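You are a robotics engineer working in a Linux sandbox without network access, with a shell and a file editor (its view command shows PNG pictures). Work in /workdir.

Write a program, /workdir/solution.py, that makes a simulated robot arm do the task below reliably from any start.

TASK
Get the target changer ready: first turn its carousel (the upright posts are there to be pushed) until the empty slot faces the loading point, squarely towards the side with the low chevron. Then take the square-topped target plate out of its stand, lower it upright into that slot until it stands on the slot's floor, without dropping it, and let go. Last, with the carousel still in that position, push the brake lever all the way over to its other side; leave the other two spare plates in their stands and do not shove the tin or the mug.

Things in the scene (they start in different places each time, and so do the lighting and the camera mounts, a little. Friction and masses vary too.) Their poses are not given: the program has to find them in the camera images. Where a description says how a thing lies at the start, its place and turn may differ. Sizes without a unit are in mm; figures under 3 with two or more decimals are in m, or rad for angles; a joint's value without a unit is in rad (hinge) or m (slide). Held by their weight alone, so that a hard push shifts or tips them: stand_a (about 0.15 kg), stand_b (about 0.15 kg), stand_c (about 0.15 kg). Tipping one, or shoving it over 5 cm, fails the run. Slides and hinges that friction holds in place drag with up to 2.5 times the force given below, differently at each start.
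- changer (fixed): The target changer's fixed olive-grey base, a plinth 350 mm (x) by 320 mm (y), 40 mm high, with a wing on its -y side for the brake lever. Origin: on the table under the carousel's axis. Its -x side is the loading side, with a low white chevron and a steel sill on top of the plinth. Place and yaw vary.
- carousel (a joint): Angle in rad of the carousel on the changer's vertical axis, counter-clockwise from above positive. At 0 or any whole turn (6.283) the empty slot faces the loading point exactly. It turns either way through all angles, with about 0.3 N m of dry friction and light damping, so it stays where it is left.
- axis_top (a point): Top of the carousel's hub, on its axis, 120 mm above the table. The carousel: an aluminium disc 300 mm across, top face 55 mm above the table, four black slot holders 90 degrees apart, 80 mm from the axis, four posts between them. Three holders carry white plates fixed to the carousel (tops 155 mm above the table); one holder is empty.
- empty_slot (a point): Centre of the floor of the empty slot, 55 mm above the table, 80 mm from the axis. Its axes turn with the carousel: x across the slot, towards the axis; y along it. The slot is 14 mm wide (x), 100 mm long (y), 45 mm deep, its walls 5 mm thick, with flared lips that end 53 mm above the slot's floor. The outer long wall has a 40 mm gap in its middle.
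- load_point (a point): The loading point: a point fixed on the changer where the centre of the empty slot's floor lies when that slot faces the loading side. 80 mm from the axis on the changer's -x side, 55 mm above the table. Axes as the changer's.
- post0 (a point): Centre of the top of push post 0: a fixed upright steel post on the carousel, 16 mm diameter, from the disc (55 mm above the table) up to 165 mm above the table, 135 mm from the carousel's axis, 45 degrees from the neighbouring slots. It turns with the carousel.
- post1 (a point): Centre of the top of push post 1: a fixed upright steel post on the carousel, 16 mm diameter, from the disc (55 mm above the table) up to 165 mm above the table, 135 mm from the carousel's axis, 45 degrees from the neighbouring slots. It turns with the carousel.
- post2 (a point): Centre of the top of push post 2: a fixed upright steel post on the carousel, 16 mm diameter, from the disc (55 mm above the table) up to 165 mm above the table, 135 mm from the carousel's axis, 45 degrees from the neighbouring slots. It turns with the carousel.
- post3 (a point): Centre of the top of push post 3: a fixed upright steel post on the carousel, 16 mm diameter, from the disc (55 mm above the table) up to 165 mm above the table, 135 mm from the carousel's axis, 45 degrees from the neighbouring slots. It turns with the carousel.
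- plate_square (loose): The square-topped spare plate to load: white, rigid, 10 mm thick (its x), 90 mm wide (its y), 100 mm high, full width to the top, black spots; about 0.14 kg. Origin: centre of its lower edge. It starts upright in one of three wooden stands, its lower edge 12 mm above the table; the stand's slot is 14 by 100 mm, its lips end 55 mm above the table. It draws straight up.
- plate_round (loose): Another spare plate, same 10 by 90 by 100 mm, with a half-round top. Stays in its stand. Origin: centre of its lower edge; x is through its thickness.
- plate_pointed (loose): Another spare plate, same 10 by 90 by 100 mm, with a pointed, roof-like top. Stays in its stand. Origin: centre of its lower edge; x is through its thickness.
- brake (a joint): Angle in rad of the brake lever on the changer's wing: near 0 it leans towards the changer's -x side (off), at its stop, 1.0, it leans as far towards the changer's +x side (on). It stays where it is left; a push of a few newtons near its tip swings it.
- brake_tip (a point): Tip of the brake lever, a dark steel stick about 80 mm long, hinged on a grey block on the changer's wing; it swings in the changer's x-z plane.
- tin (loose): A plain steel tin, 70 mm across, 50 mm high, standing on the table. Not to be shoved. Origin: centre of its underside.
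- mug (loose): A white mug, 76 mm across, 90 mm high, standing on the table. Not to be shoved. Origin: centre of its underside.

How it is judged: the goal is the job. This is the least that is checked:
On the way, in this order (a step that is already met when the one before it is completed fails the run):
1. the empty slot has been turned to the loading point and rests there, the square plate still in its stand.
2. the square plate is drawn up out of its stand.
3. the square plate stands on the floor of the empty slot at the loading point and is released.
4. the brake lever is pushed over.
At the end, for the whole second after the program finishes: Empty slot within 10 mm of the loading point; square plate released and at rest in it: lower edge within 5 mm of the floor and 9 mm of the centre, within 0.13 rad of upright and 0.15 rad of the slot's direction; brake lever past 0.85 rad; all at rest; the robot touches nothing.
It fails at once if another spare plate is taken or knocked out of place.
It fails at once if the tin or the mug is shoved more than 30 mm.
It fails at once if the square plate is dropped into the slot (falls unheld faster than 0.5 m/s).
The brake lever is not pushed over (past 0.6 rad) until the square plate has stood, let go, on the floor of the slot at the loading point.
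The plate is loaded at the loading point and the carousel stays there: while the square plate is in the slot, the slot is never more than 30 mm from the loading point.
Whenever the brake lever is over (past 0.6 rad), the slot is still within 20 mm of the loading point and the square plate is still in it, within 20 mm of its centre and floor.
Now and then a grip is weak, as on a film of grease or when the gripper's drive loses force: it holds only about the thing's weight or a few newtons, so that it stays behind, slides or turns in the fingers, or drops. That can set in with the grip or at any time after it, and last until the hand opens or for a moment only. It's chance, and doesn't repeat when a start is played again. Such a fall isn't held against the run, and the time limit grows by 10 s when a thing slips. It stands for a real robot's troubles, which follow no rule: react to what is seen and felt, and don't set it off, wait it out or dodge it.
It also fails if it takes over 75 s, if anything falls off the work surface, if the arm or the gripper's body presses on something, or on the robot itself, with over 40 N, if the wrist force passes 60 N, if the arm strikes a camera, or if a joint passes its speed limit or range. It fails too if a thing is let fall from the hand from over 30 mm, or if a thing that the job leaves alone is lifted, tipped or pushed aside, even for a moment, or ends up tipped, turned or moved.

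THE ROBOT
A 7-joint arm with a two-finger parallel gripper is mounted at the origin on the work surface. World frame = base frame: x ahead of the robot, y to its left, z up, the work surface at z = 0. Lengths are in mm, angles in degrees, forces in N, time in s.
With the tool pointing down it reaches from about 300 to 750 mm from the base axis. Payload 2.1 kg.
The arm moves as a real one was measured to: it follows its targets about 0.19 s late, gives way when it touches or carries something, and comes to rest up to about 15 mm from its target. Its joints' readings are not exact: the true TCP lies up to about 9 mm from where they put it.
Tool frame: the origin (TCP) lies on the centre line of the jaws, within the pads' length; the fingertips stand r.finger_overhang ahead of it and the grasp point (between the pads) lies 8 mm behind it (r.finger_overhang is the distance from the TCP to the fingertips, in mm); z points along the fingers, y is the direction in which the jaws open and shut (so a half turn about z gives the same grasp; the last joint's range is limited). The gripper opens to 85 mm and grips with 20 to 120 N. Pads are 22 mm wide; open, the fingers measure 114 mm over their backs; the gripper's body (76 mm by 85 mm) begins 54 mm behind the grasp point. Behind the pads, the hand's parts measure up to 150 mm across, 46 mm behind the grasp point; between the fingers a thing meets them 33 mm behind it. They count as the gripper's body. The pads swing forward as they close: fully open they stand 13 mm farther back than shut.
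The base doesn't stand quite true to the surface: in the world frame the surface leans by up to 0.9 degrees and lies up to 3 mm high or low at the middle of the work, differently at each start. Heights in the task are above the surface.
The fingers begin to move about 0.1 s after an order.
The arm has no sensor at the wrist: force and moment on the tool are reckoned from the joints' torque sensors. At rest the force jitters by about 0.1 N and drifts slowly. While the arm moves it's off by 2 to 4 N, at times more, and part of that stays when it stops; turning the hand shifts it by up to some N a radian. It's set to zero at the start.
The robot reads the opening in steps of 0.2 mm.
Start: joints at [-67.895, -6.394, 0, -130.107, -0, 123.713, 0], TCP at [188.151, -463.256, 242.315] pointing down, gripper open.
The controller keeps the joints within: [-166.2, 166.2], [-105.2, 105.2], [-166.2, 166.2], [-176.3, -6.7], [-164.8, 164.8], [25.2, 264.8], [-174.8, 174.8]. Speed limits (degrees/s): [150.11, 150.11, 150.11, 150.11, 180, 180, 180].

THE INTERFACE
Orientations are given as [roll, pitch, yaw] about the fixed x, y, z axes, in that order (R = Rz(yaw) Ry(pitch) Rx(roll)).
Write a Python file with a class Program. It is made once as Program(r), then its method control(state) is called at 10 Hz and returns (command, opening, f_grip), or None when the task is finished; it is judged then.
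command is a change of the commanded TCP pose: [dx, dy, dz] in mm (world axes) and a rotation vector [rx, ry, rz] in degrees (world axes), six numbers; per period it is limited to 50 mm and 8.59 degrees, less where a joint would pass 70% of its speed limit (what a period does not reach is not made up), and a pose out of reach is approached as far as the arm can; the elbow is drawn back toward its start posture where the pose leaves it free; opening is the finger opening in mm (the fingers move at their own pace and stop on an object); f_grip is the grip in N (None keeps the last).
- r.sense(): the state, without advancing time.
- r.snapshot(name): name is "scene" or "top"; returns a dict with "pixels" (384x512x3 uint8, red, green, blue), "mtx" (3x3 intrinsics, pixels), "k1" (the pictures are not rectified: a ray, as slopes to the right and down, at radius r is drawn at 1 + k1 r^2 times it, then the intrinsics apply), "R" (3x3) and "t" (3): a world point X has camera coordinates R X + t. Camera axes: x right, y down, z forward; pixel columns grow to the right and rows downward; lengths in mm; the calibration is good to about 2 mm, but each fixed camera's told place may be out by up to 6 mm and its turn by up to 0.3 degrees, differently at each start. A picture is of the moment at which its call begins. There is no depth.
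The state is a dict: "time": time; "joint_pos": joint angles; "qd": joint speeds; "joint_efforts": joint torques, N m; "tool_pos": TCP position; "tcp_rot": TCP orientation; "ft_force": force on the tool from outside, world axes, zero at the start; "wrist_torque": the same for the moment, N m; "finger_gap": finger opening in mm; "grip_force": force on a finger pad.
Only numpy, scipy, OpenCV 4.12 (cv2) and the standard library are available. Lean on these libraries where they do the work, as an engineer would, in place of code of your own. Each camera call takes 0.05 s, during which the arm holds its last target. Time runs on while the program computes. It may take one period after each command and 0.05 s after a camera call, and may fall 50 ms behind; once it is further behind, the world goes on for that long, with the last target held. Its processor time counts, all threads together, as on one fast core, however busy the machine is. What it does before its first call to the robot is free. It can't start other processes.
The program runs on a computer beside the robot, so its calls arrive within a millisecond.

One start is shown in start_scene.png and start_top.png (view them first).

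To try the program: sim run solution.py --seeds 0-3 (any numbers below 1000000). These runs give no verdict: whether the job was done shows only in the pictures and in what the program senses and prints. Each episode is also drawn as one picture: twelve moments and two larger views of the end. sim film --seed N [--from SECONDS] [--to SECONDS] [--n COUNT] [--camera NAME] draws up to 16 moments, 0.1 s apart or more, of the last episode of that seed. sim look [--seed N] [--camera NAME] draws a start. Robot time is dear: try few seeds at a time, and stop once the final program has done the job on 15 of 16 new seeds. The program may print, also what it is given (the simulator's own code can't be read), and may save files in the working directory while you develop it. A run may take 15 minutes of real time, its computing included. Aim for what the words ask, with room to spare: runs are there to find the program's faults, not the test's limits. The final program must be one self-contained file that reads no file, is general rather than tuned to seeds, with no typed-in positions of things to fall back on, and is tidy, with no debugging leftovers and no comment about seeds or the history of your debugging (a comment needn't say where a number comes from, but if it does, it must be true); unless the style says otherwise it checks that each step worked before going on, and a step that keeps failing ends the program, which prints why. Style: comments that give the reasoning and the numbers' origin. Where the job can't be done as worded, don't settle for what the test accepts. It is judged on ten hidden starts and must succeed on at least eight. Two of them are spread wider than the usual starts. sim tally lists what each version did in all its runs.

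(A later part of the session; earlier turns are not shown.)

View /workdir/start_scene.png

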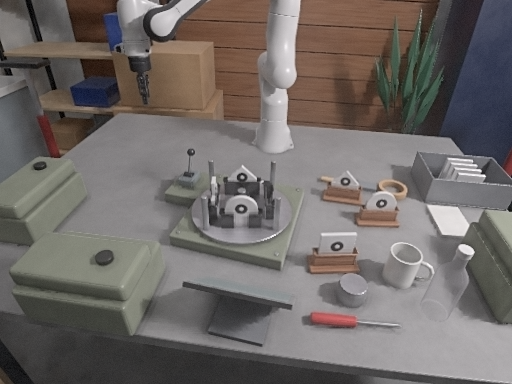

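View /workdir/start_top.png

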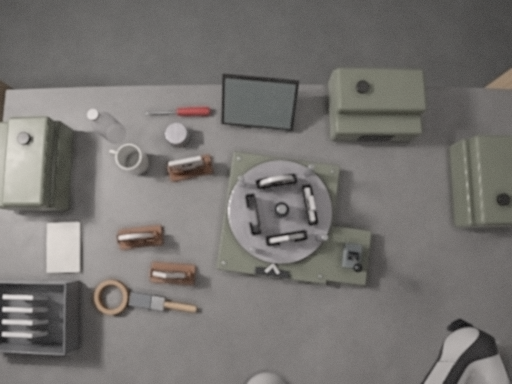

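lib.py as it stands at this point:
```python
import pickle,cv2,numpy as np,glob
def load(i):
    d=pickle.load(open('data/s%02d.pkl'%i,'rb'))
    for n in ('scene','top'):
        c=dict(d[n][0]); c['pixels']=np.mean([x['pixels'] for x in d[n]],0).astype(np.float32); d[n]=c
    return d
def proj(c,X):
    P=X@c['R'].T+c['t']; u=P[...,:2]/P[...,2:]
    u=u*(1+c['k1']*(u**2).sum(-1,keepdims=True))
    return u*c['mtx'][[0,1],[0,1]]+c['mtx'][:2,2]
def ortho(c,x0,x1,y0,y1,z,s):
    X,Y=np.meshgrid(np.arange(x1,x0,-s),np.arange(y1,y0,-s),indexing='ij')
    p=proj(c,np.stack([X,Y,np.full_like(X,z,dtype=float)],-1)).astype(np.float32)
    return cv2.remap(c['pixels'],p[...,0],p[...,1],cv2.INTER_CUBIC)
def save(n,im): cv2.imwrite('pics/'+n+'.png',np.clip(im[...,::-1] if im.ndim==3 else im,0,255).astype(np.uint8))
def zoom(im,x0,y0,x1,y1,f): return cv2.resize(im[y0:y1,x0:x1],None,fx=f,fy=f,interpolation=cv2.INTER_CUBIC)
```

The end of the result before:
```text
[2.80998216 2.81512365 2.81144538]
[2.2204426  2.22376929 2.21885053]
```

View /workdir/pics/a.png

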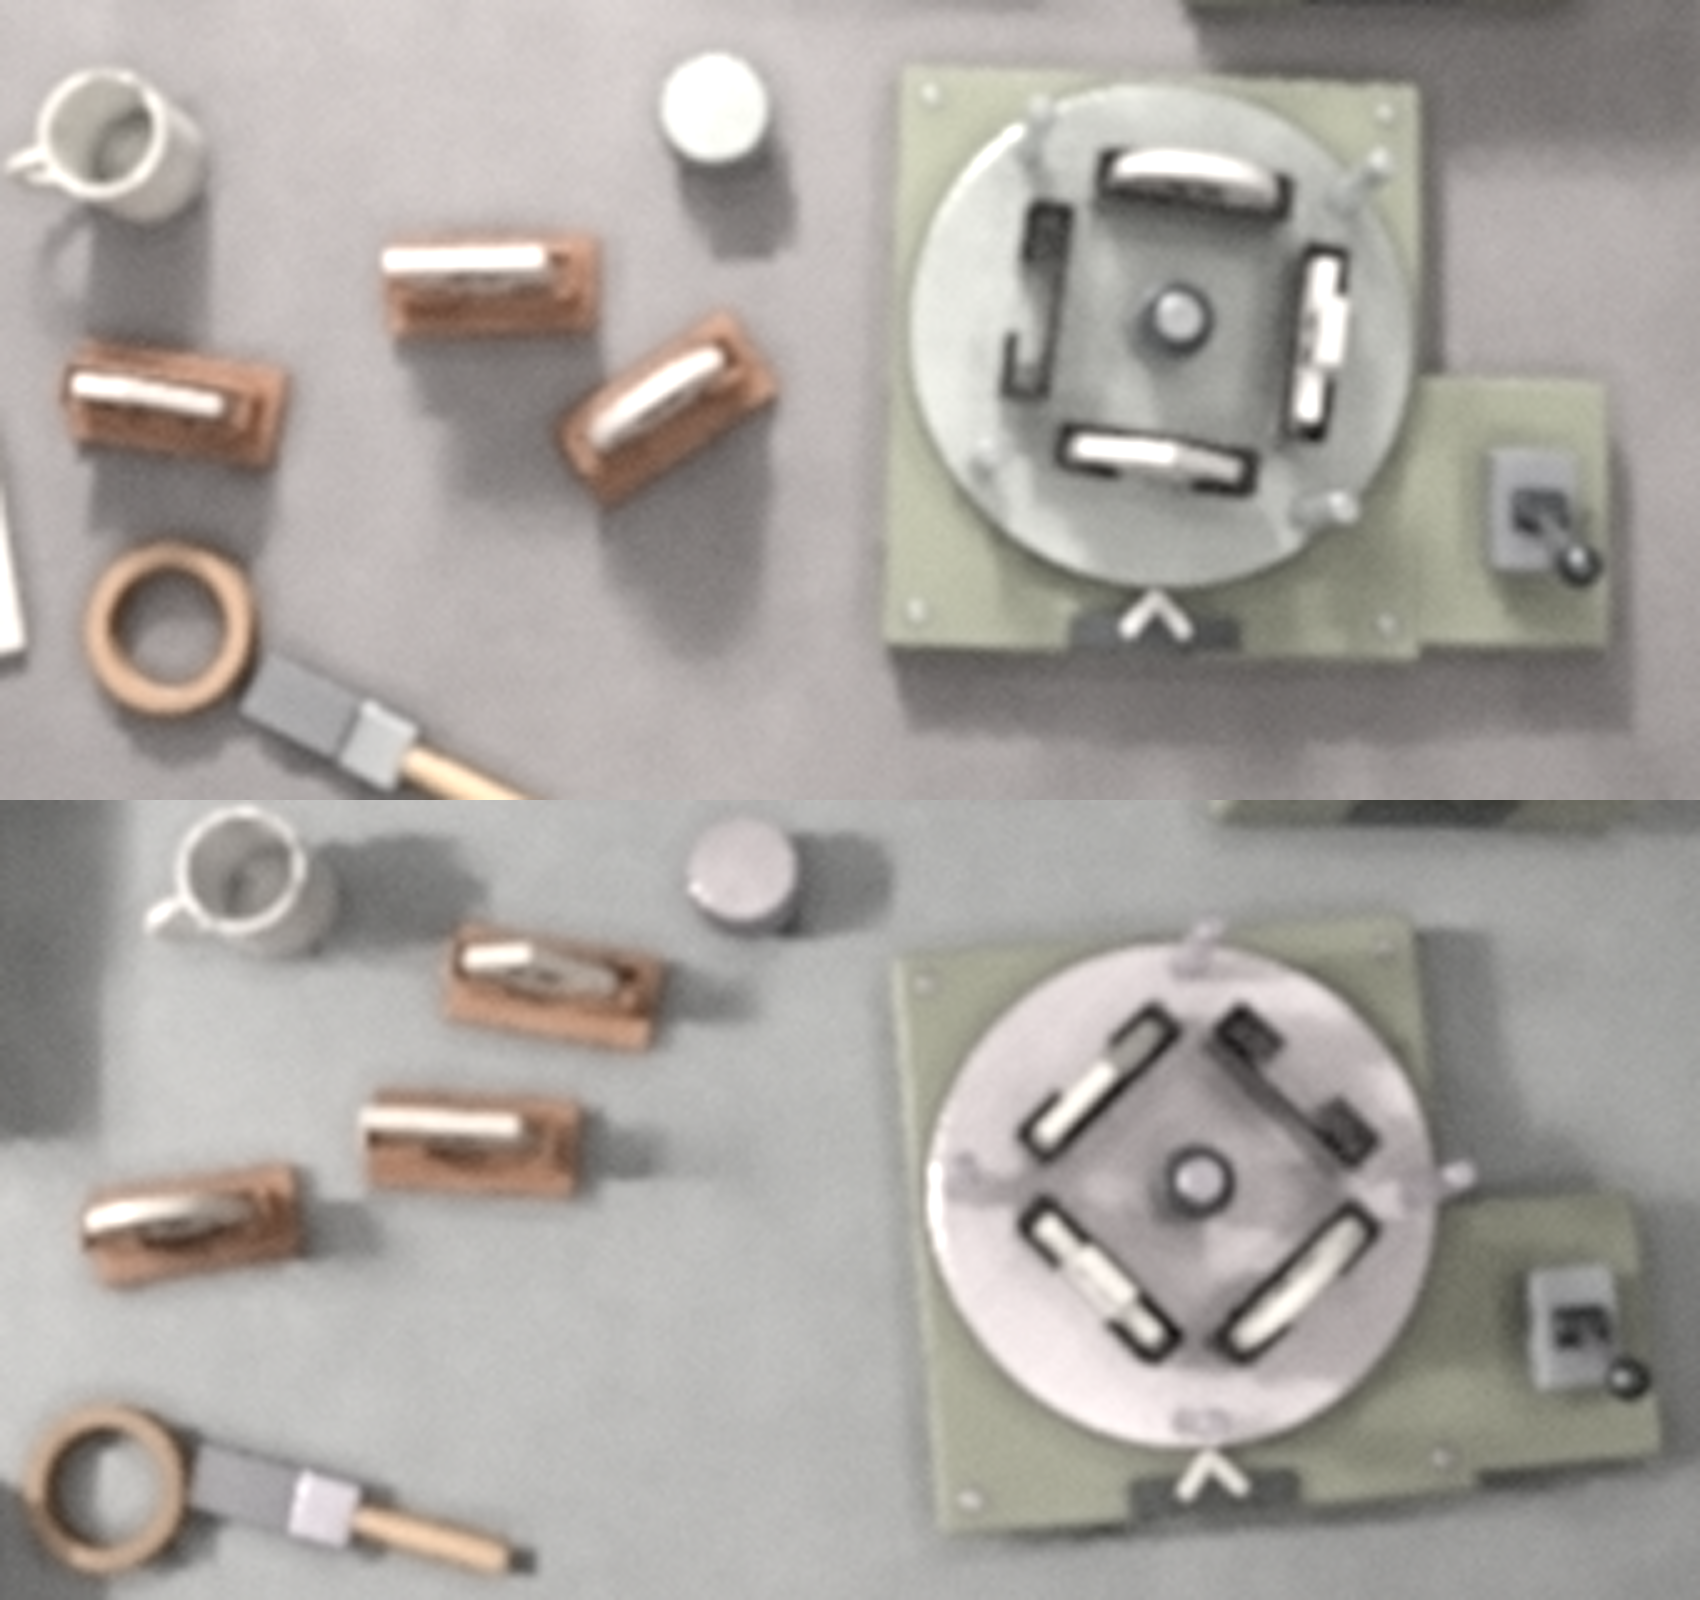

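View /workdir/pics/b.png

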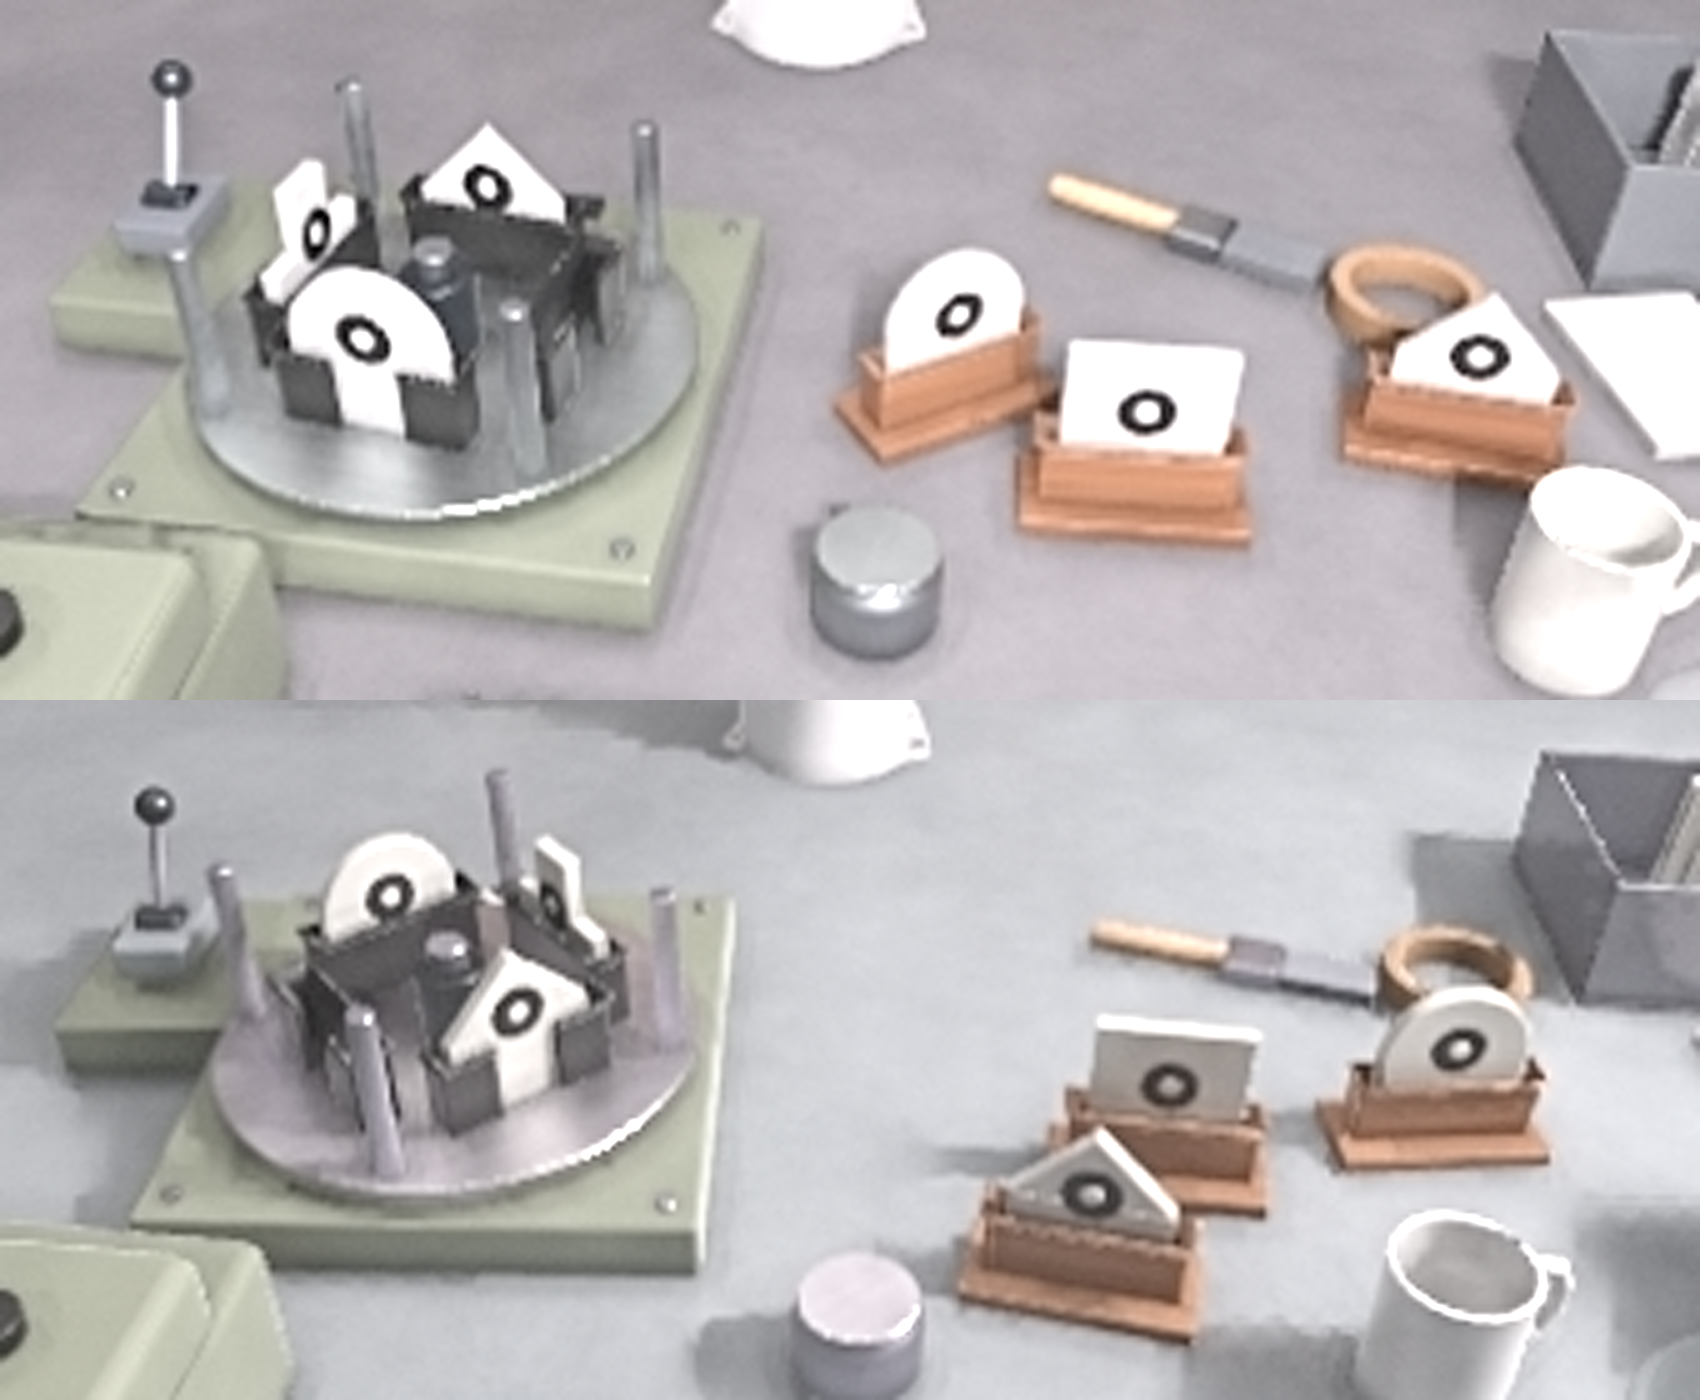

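```bash
cd /workdir; cat > exp1.py <<'E'
import numpy as np, pickle
from scipy.spatial.transform import Rotation as Ro
class Program:
    def __init__(s, r):
        s.r=r; s.st=r.sense(); s.p=np.array(s.st['tool_pos']); s.yaw=s.st['tcp_rot'][2]; s.g=s.run(); s.log=[]; s.op=85; s.pics=[]
    def control(s,st):
        s.st=st; s.log.append((st,s.p.copy(),s.yaw))
        return next(s.g,None)
    def to(s,p,yaw):
        d=np.r_[p-s.p,0,0,yaw-s.yaw]; s.p=np.array(p,float); s.yaw=yaw
        return d,s.op,20
    def mv(s,p,yaw,T,w=10):
        p0,y0=s.p.copy(),s.yaw; n=int(T*10)
        for i in range(1,n+1):
            u=i/n; u=u*u*(3-2*u)
            yield s.to(p0+(np.array(p)-p0)*u,y0+(yaw-y0)*u)
        for i in range(w): yield s.to(s.p,s.yaw)
    def snap(s): s.pics.append((s.st,s.r.snapshot('top'),s.r.snapshot('scene')))
    def run(s):
        yield from s.mv([470,-140,240],0,2);s.snap()
        s.op=0
        for d in ([2,0,0],[2,0,0],[-4,0,0],[0,4,0],[0,-8,0],[0,0,-5]):
            yield from s.mv(s.p+d,0,.1,7)
        s.snap()
        yield from s.mv(s.p+[40,0,0],0,2,5)
        s.op=40
        yield from s.mv([500,200,200],90,2);s.snap()
        yield from s.mv([350,300,250],0,1.5);s.snap()
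        pickle.dump((s.log,s.pics),open('/workdir/exp1.pkl','wb'))
E
sim run exp1.py --seeds 1; python3 -c "
from lib import *
np.set_printoptions(precision=1,suppress=True,linewidth=200)
L,P=pickle.load(open('exp1.pkl','rb'))
for st,p,y in L: print('%.1f'%st['time'],p,st['tool_pos']-p,st['tcp_rot']-[0,0,y],st['ft_force'],round(st['finger_gap'],1),round(st['grip_force'],1))
save('a',np.vstack([np.hstack([p[k]['pixels'] for p in P]) for k in (1,2)]))
"
```

View /workdir/pics/a.png

```text
seed 1: ran (17.5 s)
  peaks (forces smoothed over 0.04 s; joint_speed as a share of its limit): {'wrist_N': 0.96, 'joint_speed': 0.56}
seed 1 drawn, picture: /workdir/pics/film_13_1.png
1 run
0.0 [ 188.  -463.   241.1] [0. 0. 0.] [-180.     0.1    0. ] [0. 0. 0.] 85.5 0.0
0.1 [ 190.1 -460.7  241.1] [-2.  -2.3  0. ] [-180.     0.1   -0.5] [ 0. -0.  0.] 85.5 0.0
0.2 [ 195.9 -454.   241.1] [-7.8 -8.9 -0. ] [180.    0.1  -1.9] [-0.2 -0.3 -0.2] 85.1 0.0
0.3 [ 205.2 -443.4  241. ] [-14.9 -17.9  -0.7] [180.    0.2  -3.7] [-0.6  0.8  0.4] 85.1 0.0
0.4 [ 217.4 -429.4  241. ] [-20.9 -27.1  -2.6] [179.9   0.5  -5.3] [-0.8 -0.1  0.5] 85.1 0.0
0.5 [ 232.1 -412.5  240.9] [-25.  -34.9  -4.5] [179.9   0.8  -6.6] [-0.9 -0.5  0.1] 85.1 0.0
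0.6 [ 248.9 -393.2  240.9] [-27.8 -40.9  -5.6] [179.7   1.   -7.6] [ 0.4 -0.2 -1.2] 85.1 0.0
0.7 [ 267.5 -372.   240.8] [-29.8 -45.2  -5.5] [179.6   1.1  -8.5] [-0.5 -1.  -1.4] 85.1 0.0
0.8 [ 287.3 -349.3  240.7] [-31.1 -47.9  -4.8] [179.6   1.1  -9.2] [ 0.  -0.1 -0.5] 85.1 0.0
0.9 [ 307.9 -325.6  240.6] [-32.  -49.1  -3.9] [179.6   1.1  -9.6] [0.8 1.3 0.6] 85.1 0.0
1.0 [ 329.  -301.5  240.5] [-32.8 -49.2  -3.2] [179.6   1.1 -10. ] [0.2 0.4 0.5] 85.1 0.0
1.1 [ 350.1 -277.4  240.5] [-33.2 -48.4  -2.7] [179.6   1.  -10.1] [ 1.2  0.9 -0.8] 85.1 0.0
1.2 [ 370.8 -253.7  240.4] [-33.4 -46.8  -2.3] [179.6   1.  -10.1] [1.  1.6 0.4] 85.1 0.0
1.3 [ 390.6 -231.   240.3] [-33.1 -44.5  -2.1] [179.6   1.   -9.8] [1.3 2.1 1.6] 85.1 0.0
1.4 [ 409.1 -209.8  240.2] [-33.6 -40.6  -2.6] [179.6   1.   -9.4] [ 1.9  1.2 -0.3] 85.1 0.0
1.5 [ 425.9 -190.5  240.2] [-34.7 -35.8  -2.5] [179.4   1.   -8.8] [ 1.5  2.7 -0.5] 85.1 0.0
1.6 [ 440.7 -173.6  240.1] [-34.5 -30.9  -1.3] [179.3   0.9  -8. ] [ 1.6  2.8 -0.3] 85.1 0.0
1.7 [ 452.9 -159.6  240.1] [-32.2 -25.6   0. ] [179.2   0.7  -7. ] [1.3 2.9 0. ] 85.1 0.0
1.8 [ 462.1 -149.   240. ] [-28.  -19.6   0.6] [179.3   0.6  -5.9] [ 0.8  4.  -0.5] 85.1 0.0
1.9 [ 468.  -142.3  240. ] [-22.3 -12.8   0.5] [179.6   0.5  -4.5] [2.4 2.8 0.1] 85.1 0.0
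2.0 [ 470. -140.  240.] [-15.4  -5.2  -0.1] [179.8   0.5  -3. ] [1.7 3.8 1. ] 85.1 0.0
2.1 [ 470. -140.  240.] [-9.3  1.  -1. ] [-179.9    0.5   -1.8] [ 1.4  3.7 -0.9] 85.1 0.0
2.2 [ 470. -140.  240.] [-6.1  3.9 -1.8] [-179.7    0.5   -1.2] [ 1.1  3.3 -1.2] 85.1 0.0
2.3 [ 470. -140.  240.] [-5.1  4.2 -2.2] [-179.6    0.5   -1. ] [ 1.   4.  -0.4] 85.1 0.0
2.4 [ 470. -140.  240.] [-5.   3.6 -2.1] [-179.5    0.5   -1. ] [ 1.2  4.3 -0.6] 85.1 0.0
2.5 [ 470. -140.  240.] [-5.1  3.1 -1.9] [-179.5    0.4   -1. ] [ 0.6  4.4 -0.7] 85.1 0.0
2.6 [ 470. -140.  240.] [-5.1  3.  -1.7] [-179.4    0.4   -1. ] [ 0.7  4.5 -0.9] 85.1 0.0
2.7 [ 470. -140.  240.] [-5.   3.1 -1.5] [-179.4    0.4   -0.9] [ 0.6  4.6 -0.8] 85.1 0.0
2.8 [ 470. -140.  240.] [-4.9  3.3 -1.4] [-179.4    0.4   -0.9] [ 0.5  4.8 -1.1] 85.1 0.0
2.9 [ 470. -140.  240.] [-4.9  3.3 -1.3] [-179.4    0.3   -0.8] [ 0.3  4.6 -1. ] 85.1 0.0
3.0 [ 470. -140.  240.] [-4.9  3.3 -1.3] [-179.4    0.3   -0.8] [ 0.2  4.5 -0.9] 85.1 0.0
3.2 [ 472. -140.  240.] [-6.9  3.3 -1.3] [-179.3    0.3   -0.7] [ 0.4  4.6 -0.6] 85.1 0.0
3.3 [ 472. -140.  240.] [-6.6  3.3 -1.3] [-179.3    0.3   -0.6] [ 0.2  4.3 -0.5] 72.9 0.0
3.4 [ 472. -140.  240.] [-6.   3.4 -1.3] [-179.3    0.3   -0.6] [-0.   4.4 -0.1] 58.6 0.0
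3.5 [ 472. -140.  240.] [-5.6  3.4 -1.4] [-179.3    0.3   -0.5] [ 0.6  4.7 -0.4] 43.5 0.0
3.6 [ 472. -140.  240.] [-5.4  3.3 -1.5] [-179.3    0.3   -0.4] [ 1.   4.9 -0.5] 27.7 0.0
3.7 [ 472. -140.  240.] [-5.4  3.3 -1.6] [-179.3    0.3   -0.4] [ 0.9  4.8 -0.8] 11.8 0.0
3.8 [ 472. -140.  240.] [-5.4  3.2 -1.6] [-179.3    0.3   -0.4] [ 0.8  5.2 -1. ] 0.2 0.0
3.9 [ 472. -140.  240.] [-5.4  3.2 -1.6] [-179.3    0.3   -0.3] [ 0.6  5.1 -0.7] 0.0 0.0
4.0 [ 474. -140.  240.] [-7.4  3.2 -1.5] [-179.2    0.3   -0.3] [ 0.6  5.2 -0.8] 0.0 0.0
4.1 [ 474. -140.  240.] [-6.9  3.2 -1.4] [-179.2    0.3   -0.2] [ 0.6  5.4 -1.3] 0.0 0.0
4.2 [ 474. -140.  240.] [-6.1  3.3 -1.3] [-179.2    0.3   -0.2] [ 0.8  4.5 -0.9] 0.0 0.0
4.3 [ 474. -140.  240.] [-5.6  3.3 -1.4] [-179.2    0.3   -0.1] [ 0.5  4.8 -0.7] 0.0 0.0
4.4 [ 474. -140.  240.] [-5.4  3.2 -1.5] [-179.2    0.3   -0.1] [ 0.1  4.7 -1. ] 0.0 0.0
4.5 [ 474. -140.  240.] [-5.4  3.2 -1.6] [-179.2    0.3   -0.1] [ 0.2  4.3 -1. ] 0.0 0.0
4.6 [ 474. -140.  240.] [-5.4  3.1 -1.6] [-179.2    0.3   -0. ] [ 0.2  4.4 -1.2] 0.0 0.0
4.7 [ 474. -140.  240.] [-5.4  3.1 -1.6] [-179.2    0.3   -0. ] [-0.   4.4 -1.1] 0.0 0.0
4.8 [ 470. -140.  240.] [-1.4  3.1 -1.6] [-179.2    0.3    0. ] [ 0.2  4.6 -0.9] 0.0 0.0
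4.9 [ 470. -140.  240.] [-1.4  2.9 -1.5] [-179.2    0.3   -0. ] [ 0.2  4.4 -0.5] 0.0 0.0
5.0 [ 470. -140.  240.] [-1.5  2.4 -1.5] [-179.2    0.3   -0. ] [ 0.3  3.7 -0.6] 0.0 0.0
5.1 [ 470. -140.  240.] [-1.6  2.1 -1.4] [-179.1    0.3   -0.1] [ 0.7  4.2 -0.4] 0.0 0.0
5.2 [ 470. -140.  240.] [-1.6  2.  -1.4] [-179.1    0.3   -0. ] [ 0.7  4.4 -0. ] 0.0 0.0
5.3 [ 470. -140.  240.] [-1.6  2.1 -1.4] [-179.1    0.3   -0. ] [0.7 4.4 0.1] 0.0 0.0
5.4 [ 470. -140.  240.] [-1.6  2.1 -1.4] [-179.1    0.3    0. ] [0.8 4.4 0.3] 0.0 0.0
5.5 [ 470. -140.  240.] [-1.6  2.2 -1.3] [-179.1    0.3    0. ] [0.7 4.2 0.2] 0.0 0.0
5.6 [ 470. -136.  240.] [-1.6 -1.8 -1.3] [-179.1    0.3    0.1] [0.4 4.3 0.2] 0.0 0.0
5.7 [ 470. -136.  240.] [-1.3 -0.9 -1.3] [-179.1    0.2    0.1] [0.4 3.7 0.4] 0.0 0.0
5.8 [ 470. -136.  240.] [-0.8  0.7 -1.3] [-179.1    0.2    0.3] [1.1 3.  0.4] 0.0 0.0
5.9 [ 470. -136.  240.] [-0.5  1.9 -1.3] [-179.1    0.2    0.3] [0.6 3.5 0.1] 0.0 0.0
6.0 [ 470. -136.  240.] [-0.4  2.2 -1.3] [-179.1    0.2    0.3] [0.1 3.4 0.3] 0.0 0.0
6.1 [ 470. -136.  240.] [-0.5  2.  -1.2] [-179.1    0.2    0.3] [0.4 3.6 0.2] 0.0 0.0
6.2 [ 470. -136.  240.] [-0.5  1.7 -1.2] [-179.1    0.2    0.3] [-0.   3.7  0.1] 0.0 0.0
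6.3 [ 470. -136.  240.] [-0.6  1.6 -1.2] [-179.1    0.2    0.3] [-0.2  3.9  0. ] 0.0 0.0
6.4 [ 470. -144.  240.] [-0.6  9.5 -1.2] [-179.1    0.2    0.3] [-0.3  4.2  0.2] 0.0 0.0
6.5 [ 470. -144.  240.] [-1.2  7.6 -1.2] [-179.1    0.2    0.2] [ 1.7  3.9 -0.1] 0.0 0.0
6.6 [ 470. -144.  240.] [-2.1  4.3 -1.1] [-179.2    0.3   -0.1] [ 2.2  4.3 -0.2] 0.0 0.0
6.7 [ 470. -144.  240.] [-2.7  2.3 -1.1] [-179.2    0.3   -0.3] [1.4 4.4 0.6] 0.0 0.0
6.8 [ 470. -144.  240.] [-2.9  1.8 -1.1] [-179.2    0.3   -0.4] [1.8 4.4 0.3] 0.0 0.0
6.9 [ 470. -144.  240.] [-2.8  2.1 -1.1] [-179.2    0.3   -0.3] [1.8 4.6 0.1] 0.0 0.0
7.0 [ 470. -144.  240.] [-2.7  2.5 -1.1] [-179.2    0.3   -0.3] [2.5 4.5 0.5] 0.0 0.0
7.1 [ 470. -144.  240.] [-2.6  2.7 -1.1] [-179.2    0.2   -0.2] [2.3 4.  0.3] 0.0 0.0
7.2 [ 470. -144.  235.] [-2.6  2.7  3.9] [-179.2    0.2   -0.2] [2.1 3.9 0.4] 0.0 0.0
7.3 [ 470. -144.  235.] [-2.7  2.7  3.3] [-179.2    0.3   -0.2] [1.7 3.9 0.4] 0.0 0.0
7.4 [ 470. -144.  235.] [-2.9  2.7  1.9] [-179.1    0.5   -0.2] [1.7 3.5 0.7] 0.0 0.0
7.5 [ 470. -144.  235.] [-3.   2.7  0.7] [-179.1    0.6   -0.2] [0.7 4.1 0.6] 0.0 0.0
7.6 [ 470. -144.  235.] [-3.   2.6  0.1] [-179.1    0.6   -0.2] [0.9 4.  0.7] 0.0 0.0
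7.7 [ 470. -144.  235.] [-3.   2.6 -0. ] [-179.1    0.6   -0.2] [1.2 3.8 0.8] 0.0 0.0
7.8 [ 470. -144.  235.] [-2.9  2.7 -0. ] [-179.1    0.6   -0.2] [1.3 3.9 1. ] 0.0 0.0
7.9 [ 470. -144.  235.] [-2.9  2.7  0. ] [-179.1    0.6   -0.2] [1.3 3.8 0.9] 0.0 0.0
8.1 [ 470.3 -144.   235. ] [-3.2  2.7  0. ] [-179.1    0.6   -0.2] [1.3 3.7 1.1] 0.0 0.0
8.2 [ 471.1 -144.   235. ] [-4.   2.7  0. ] [-179.1    0.6   -0.2] [1.4 3.8 1. ] 0.0 0.0
8.3 [ 472.4 -144.   235. ] [-5.2  2.7  0. ] [-179.1    0.6   -0.1] [1.2 3.6 1.2] 0.0 0.0
8.4 [ 474.2 -144.   235. ] [-6.7  2.9 -0. ] [-179.1    0.5   -0.1] [1.  3.7 1.1] 0.0 0.0
8.5 [ 476.2 -144.   235. ] [-8.3  3.2 -0.3] [-179.1    0.5   -0.1] [0.9 3.6 1.2] 0.0 0.0
8.6 [ 478.6 -144.   235. ] [-10.    3.5  -0.8] [-179.1    0.5   -0. ] [0.5 3.9 0.9] 0.0 0.0
8.7 [ 481.3 -144.   235. ] [-11.3   3.7  -1. ] [-179.1    0.4    0.1] [0.3 3.4 0.6] 0.0 0.0
8.8 [ 484.1 -144.   235. ] [-12.    3.8  -0.9] [-179.1    0.4    0.1] [0.5 4.3 0.4] 0.0 0.0
8.9 [ 487. -144.  235.] [-12.3   3.8  -0.9] [-179.1    0.4    0.2] [0.1 3.6 0.8] 0.0 0.0
9.0 [ 490. -144.  235.] [-12.3   3.7  -0.9] [-179.1    0.3    0.3] [ 0.4  4.1 -0.2] 0.0 0.0
9.1 [ 493. -144.  235.] [-12.3   3.6  -1. ] [-179.1    0.3    0.3] [ 1.   3.  -0.1] 0.0 0.0
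9.2 [ 495.9 -144.   235. ] [-12.    3.6  -1.1] [-179.1    0.2    0.3] [1.2 3.5 0.8] 0.0 0.0
9.3 [ 498.7 -144.   235. ] [-11.7   3.6  -1.2] [-179.1    0.2    0.3] [ 0.6  4.9 -0.1] 0.0 0.0
9.4 [ 501.4 -144.   235. ] [-11.2   3.5  -1.3] [-179.1    0.1    0.3] [ 0.3  4.2 -0.4] 0.0 0.0
9.5 [ 503.8 -144.   235. ] [-10.5   3.5  -1.4] [-179.1    0.1    0.4] [1.3 3.3 0.3] 0.0 0.0
9.6 [ 505.8 -144.   235. ] [-9.8  3.4 -1.5] [-179.1    0.     0.4] [1.1 4.4 0.5] 0.0 0.0
9.7 [ 507.6 -144.   235. ] [-8.9  3.3 -1.6] [-179.1   -0.     0.4] [1.4 4.4 0.8] 0.0 0.0
9.8 [ 508.9 -144.   235. ] [-7.9  3.2 -1.7] [-179.1   -0.1    0.4] [-0.4  3.6  0.8] 0.0 0.0
9.9 [ 509.7 -144.   235. ] [-6.8  3.2 -1.8] [-179.1   -0.1    0.4] [-0.4  4.  -0.2] 0.0 0.0
10.0 [ 510. -144.  235.] [-5.6  3.1 -1.9] [-179.1   -0.1    0.4] [ 0.1  3.5 -0.7] 0.0 0.0
10.1 [ 510. -144.  235.] [-4.6  3.  -2. ] [-179.1   -0.1    0.4] [ 0.6  3.4 -0.1] 0.0 0.0
10.2 [ 510. -144.  235.] [-4.1  2.9 -2.1] [-179.1   -0.1    0.4] [1.3 3.4 0.1] 0.0 0.0
10.3 [ 510. -144.  235.] [-3.9  2.8 -2.1] [-179.1   -0.1    0.4] [ 1.1  3.3 -0.1] 0.0 0.0
10.4 [ 510. -144.  235.] [-3.9  2.8 -2.1] [-179.1   -0.1    0.4] [1.1 3.3 0.1] 0.0 0.0
10.5 [ 510. -144.  235.] [-3.8  2.8 -2. ] [-179.1   -0.1    0.3] [1.2 3.4 0.2] 0.0 0.0
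10.6 [ 509.9 -141.5  234.7] [-3.8  0.3 -1.8] [-179.1   -0.1   -0.3] [1.3 3.3 0.1] 0.0 0.0
10.7 [ 509.7 -134.4  234. ] [-3.4 -6.2 -1.1] [-179.2   -0.1   -2.1] [ 1.1  3.  -0.1] 13.2 0.0
10.8 [ 509.4 -123.1  232.9] [ -2.3 -14.8   0.1] [-179.2   -0.1   -4.6] [1.7 2.3 0.5] 28.4 0.0
10.9 [ 509.  -108.2  231.4] [ -0.2 -23.2   1.6] [-179.2   -0.1   -6.8] [1.5 2.6 0.1] 39.7 0.0
11.0 [508.4 -90.2 229.5] [  2.  -30.5   2.4] [-179.2   -0.    -8.7] [ 1.8  2.6 -0.2] 40.0 0.0
11.1 [507.8 -69.7 227.4] [  3.7 -35.8   2.1] [-179.1    0.3  -10.2] [ 0.9  3.2 -0.9] 40.0 0.0
11.2 [507.2 -47.1 225.1] [  4.7 -39.4   1.1] [-179.     0.6  -11.5] [ 0.4  2.5 -0. ] 40.0 0.0
11.3 [506.5 -22.9 222.7] [  5.6 -41.9   0.2] [-178.8    0.8  -12.4] [ 2.   4.  -0.2] 40.0 0.0
11.4 [505.7   2.3 220.1] [  6.1 -43.6  -0. ] [-178.8    0.8  -13.1] [0.4 3.5 0.2] 40.0 0.0
11.5 [505.   28.  217.5] [  6.  -44.5   0.2] [-178.8    0.8  -13.5] [0.8 4.5 0.4] 40.0 0.0
11.6 [504.3  53.7 214.9] [  5.4 -44.5   0.7] [-178.8    0.7  -13.7] [-0.2  4.9 -0.9] 40.0 0.0
11.7 [503.5  78.9 212.3] [  4.4 -43.8   1.3] [-178.8    0.6  -13.6] [-0.1  5.4 -0.5] 40.0 0.0
11.8 [502.8 103.1 209.9] [  2.6 -42.4   2.5] [-178.9    0.5  -13.3] [-0.5  4.9 -0.6] 40.0 0.0
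11.9 [502.2 125.7 207.6] [  0.4 -40.3   4.3] [-179.     0.3  -12.8] [-0.4  5.2  0.5] 40.0 0.0
12.0 [501.6 146.2 205.5] [ -2.3 -37.5   5.2] [-179.1    0.2  -12. ] [-0.2  5.1  0. ] 40.0 0.0
12.1 [501.  164.2 203.6] [ -5.3 -33.9   4.5] [-179.2    0.   -11. ] [-0.9  5.5 -0.7] 40.0 0.0
12.2 [500.6 179.1 202.1] [ -7.7 -29.4   3.4] [-179.1   -0.1   -9.7] [-1.8  5.9  0.3] 40.0 0.0
12.3 [500.3 190.4 201. ] [ -8.8 -24.1   2.4] [-179.1   -0.2   -8.1] [-1.2  5.5  1.3] 40.0 0.0
12.4 [500.1 197.5 200.3] [ -9.1 -17.7   1.4] [-179.1   -0.2   -6.2] [-1.7  5.8  0.4] 40.0 0.0
12.5 [500. 200. 200.] [ -9.  -10.1   0.3] [-179.1   -0.3   -4.1] [-2.3  6.2  0.9] 40.0 0.0
12.6 [500. 200. 200.] [-8.7 -3.6 -0.8] [-179.    -0.3   -2.4] [-2.6  6.4  0.6] 40.0 0.0
12.7 [500. 200. 200.] [-8.3 -0.5 -1.4] [-179.    -0.3   -1.6] [-2.7  6.3  0.7] 40.0 0.0
12.8 [500. 200. 200.] [-7.8  0.1 -1.5] [-179.    -0.3   -1.2] [-3.2  5.8  0.3] 40.0 0.0
12.9 [500. 200. 200.] [-7.3 -0.5 -1.4] [-179.    -0.3   -1.1] [-2.3  6.   0.1] 40.0 0.0
13.0 [500. 200. 200.] [-6.9 -1.2 -1.3] [-179.1   -0.3   -1.1] [-2.2  5.3  0.3] 40.0 0.0
13.1 [500. 200. 200.] [-6.7 -1.4 -1.3] [-179.1   -0.3   -1.1] [-2.4  5.6  0.4] 40.0 0.0
13.2 [500. 200. 200.] [-6.8 -1.4 -1.3] [-179.1   -0.3   -1. ] [-2.6  5.5  0.5] 40.0 0.0
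13.3 [500. 200. 200.] [-6.8 -1.3 -1.4] [-179.1   -0.3   -1. ] [-2.4  5.8  0.5] 40.0 0.0
13.4 [500. 200. 200.] [-6.8 -1.3 -1.4] [-179.1   -0.3   -1. ] [-2.2  5.6  0.6] 40.0 0.0
13.5 [500. 200. 200.] [-6.8 -1.3 -1.4] [-179.1   -0.3   -1. ] [-2.2  5.8  0.8] 40.0 0.0
13.7 [498.1 201.3 200.6] [-4.8 -2.6 -2.1] [-179.1   -0.2    0.2] [-2.2  5.8  0.5] 40.0 0.0
13.8 [492.7 204.9 202.4] [ 0.5 -6.  -3.9] [-179.1   -0.2    3.4] [-1.7  5.6  0.2] 40.0 0.0
13.9 [484.4 210.4 205.2] [  8.3 -10.3  -6.7] [-179.1   -0.2    7. ] [-2.6  5.8 -0.6] 40.0 0.0
14.0 [473.7 217.5 208.8] [ 17.2 -13.1 -10.1] [-179.1   -0.1   10.2] [-1.1  4.8 -0.1] 40.0 0.0
14.1 [461.1 225.9 213. ] [ 26.  -14.1 -13.3] [-179.2   -0.1   13. ] [-1.   4.9 -0.7] 40.0 0.0
14.2 [447.2 235.2 217.6] [ 32.8 -14.6 -15.7] [-179.4    0.1   15.1] [ 0.   6.  -0.1] 40.0 0.0
14.3 [432.5 245.  222.5] [ 37.5 -15.  -16.8] [-179.7    0.1   16.7] [-0.2  4.7 -1.3] 40.0 0.0
14.4 [417.5 255.  227.5] [ 39.8 -14.7 -16.7] [-180.     0.    17.7] [-0.2  6.   0.1] 40.0 0.0
14.5 [402.8 264.8 232.4] [ 39.7 -13.9 -15.9] [179.9  -0.   18.3] [ 0.2  6.  -0.8] 40.0 0.0
14.6 [388.9 274.1 237. ] [ 38.  -12.7 -14.6] [179.9  -0.1  18.2] [ 1.4  5.6 -0.8] 40.0 0.0
14.7 [376.3 282.5 241.2] [ 35.3 -11.2 -13. ] [179.8  -0.2  17.3] [ 1.1  4.7 -0.3] 40.0 0.0
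14.8 [365.6 289.6 244.8] [ 31.6  -9.4 -11.4] [179.8  -0.2  15.8] [1.4 4.9 0.2] 40.0 0.0
14.9 [357.3 295.1 247.6] [27.1 -7.3 -9.8] [179.8  -0.3  13.5] [ 0.9  5.3 -0.2] 40.0 0.0
15.0 [351.9 298.7 249.4] [21.7 -4.6 -7.9] [179.8  -0.4  10.6] [ 1.7  3.3 -0.3] 40.0 0.0
15.1 [350. 300. 250.] [15.5 -1.5 -5.8] [179.8  -0.5   7.1] [0.5 2.6 1.2] 40.0 0.0
15.2 [350. 300. 250.] [10.5  0.9 -4.1] [179.7  -0.6   4.2] [ 2.   4.2 -0.9] 40.0 0.0
15.3 [350. 300. 250.] [ 8.2  1.9 -3.5] [179.7  -0.7   2.8] [ 1.4  4.2 -0.9] 40.0 0.0
15.4 [350. 300. 250.] [ 7.3  2.1 -3.8] [179.7  -0.6   2.1] [ 2.1  4.  -0.5] 40.0 0.0
15.5 [350. 300. 250.] [ 7.1  1.8 -4.1] [179.8  -0.5   1.8] [ 2.5  3.3 -0.3] 40.0 0.0
15.6 [350. 300. 250.] [ 7.2  1.4 -4.1] [179.8  -0.5   1.6] [ 1.9  3.2 -0.6] 40.0 0.0
15.7 [350. 300. 250.] [ 7.   1.4 -4. ] [179.9  -0.4   1.5] [ 1.5  3.3 -0.6] 40.0 0.0
15.8 [350. 300. 250.] [ 6.8  1.7 -3.9] [-180.    -0.4    1.5] [ 1.4  3.7 -0.8] 40.0 0.0
15.9 [350. 300. 250.] [ 6.4  2.  -3.8] [-179.9   -0.3    1.4] [ 0.8  3.8 -1.2] 40.0 0.0
16.0 [350. 300. 250.] [ 6.1  2.3 -3.7] [-179.8   -0.2    1.4] [ 0.7  3.4 -0.6] 40.0 0.0
16.1 [350. 300. 250.] [ 5.7  2.5 -3.6] [-179.7   -0.2    1.4] [ 0.7  3.  -0. ] 40.0 0.0
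```

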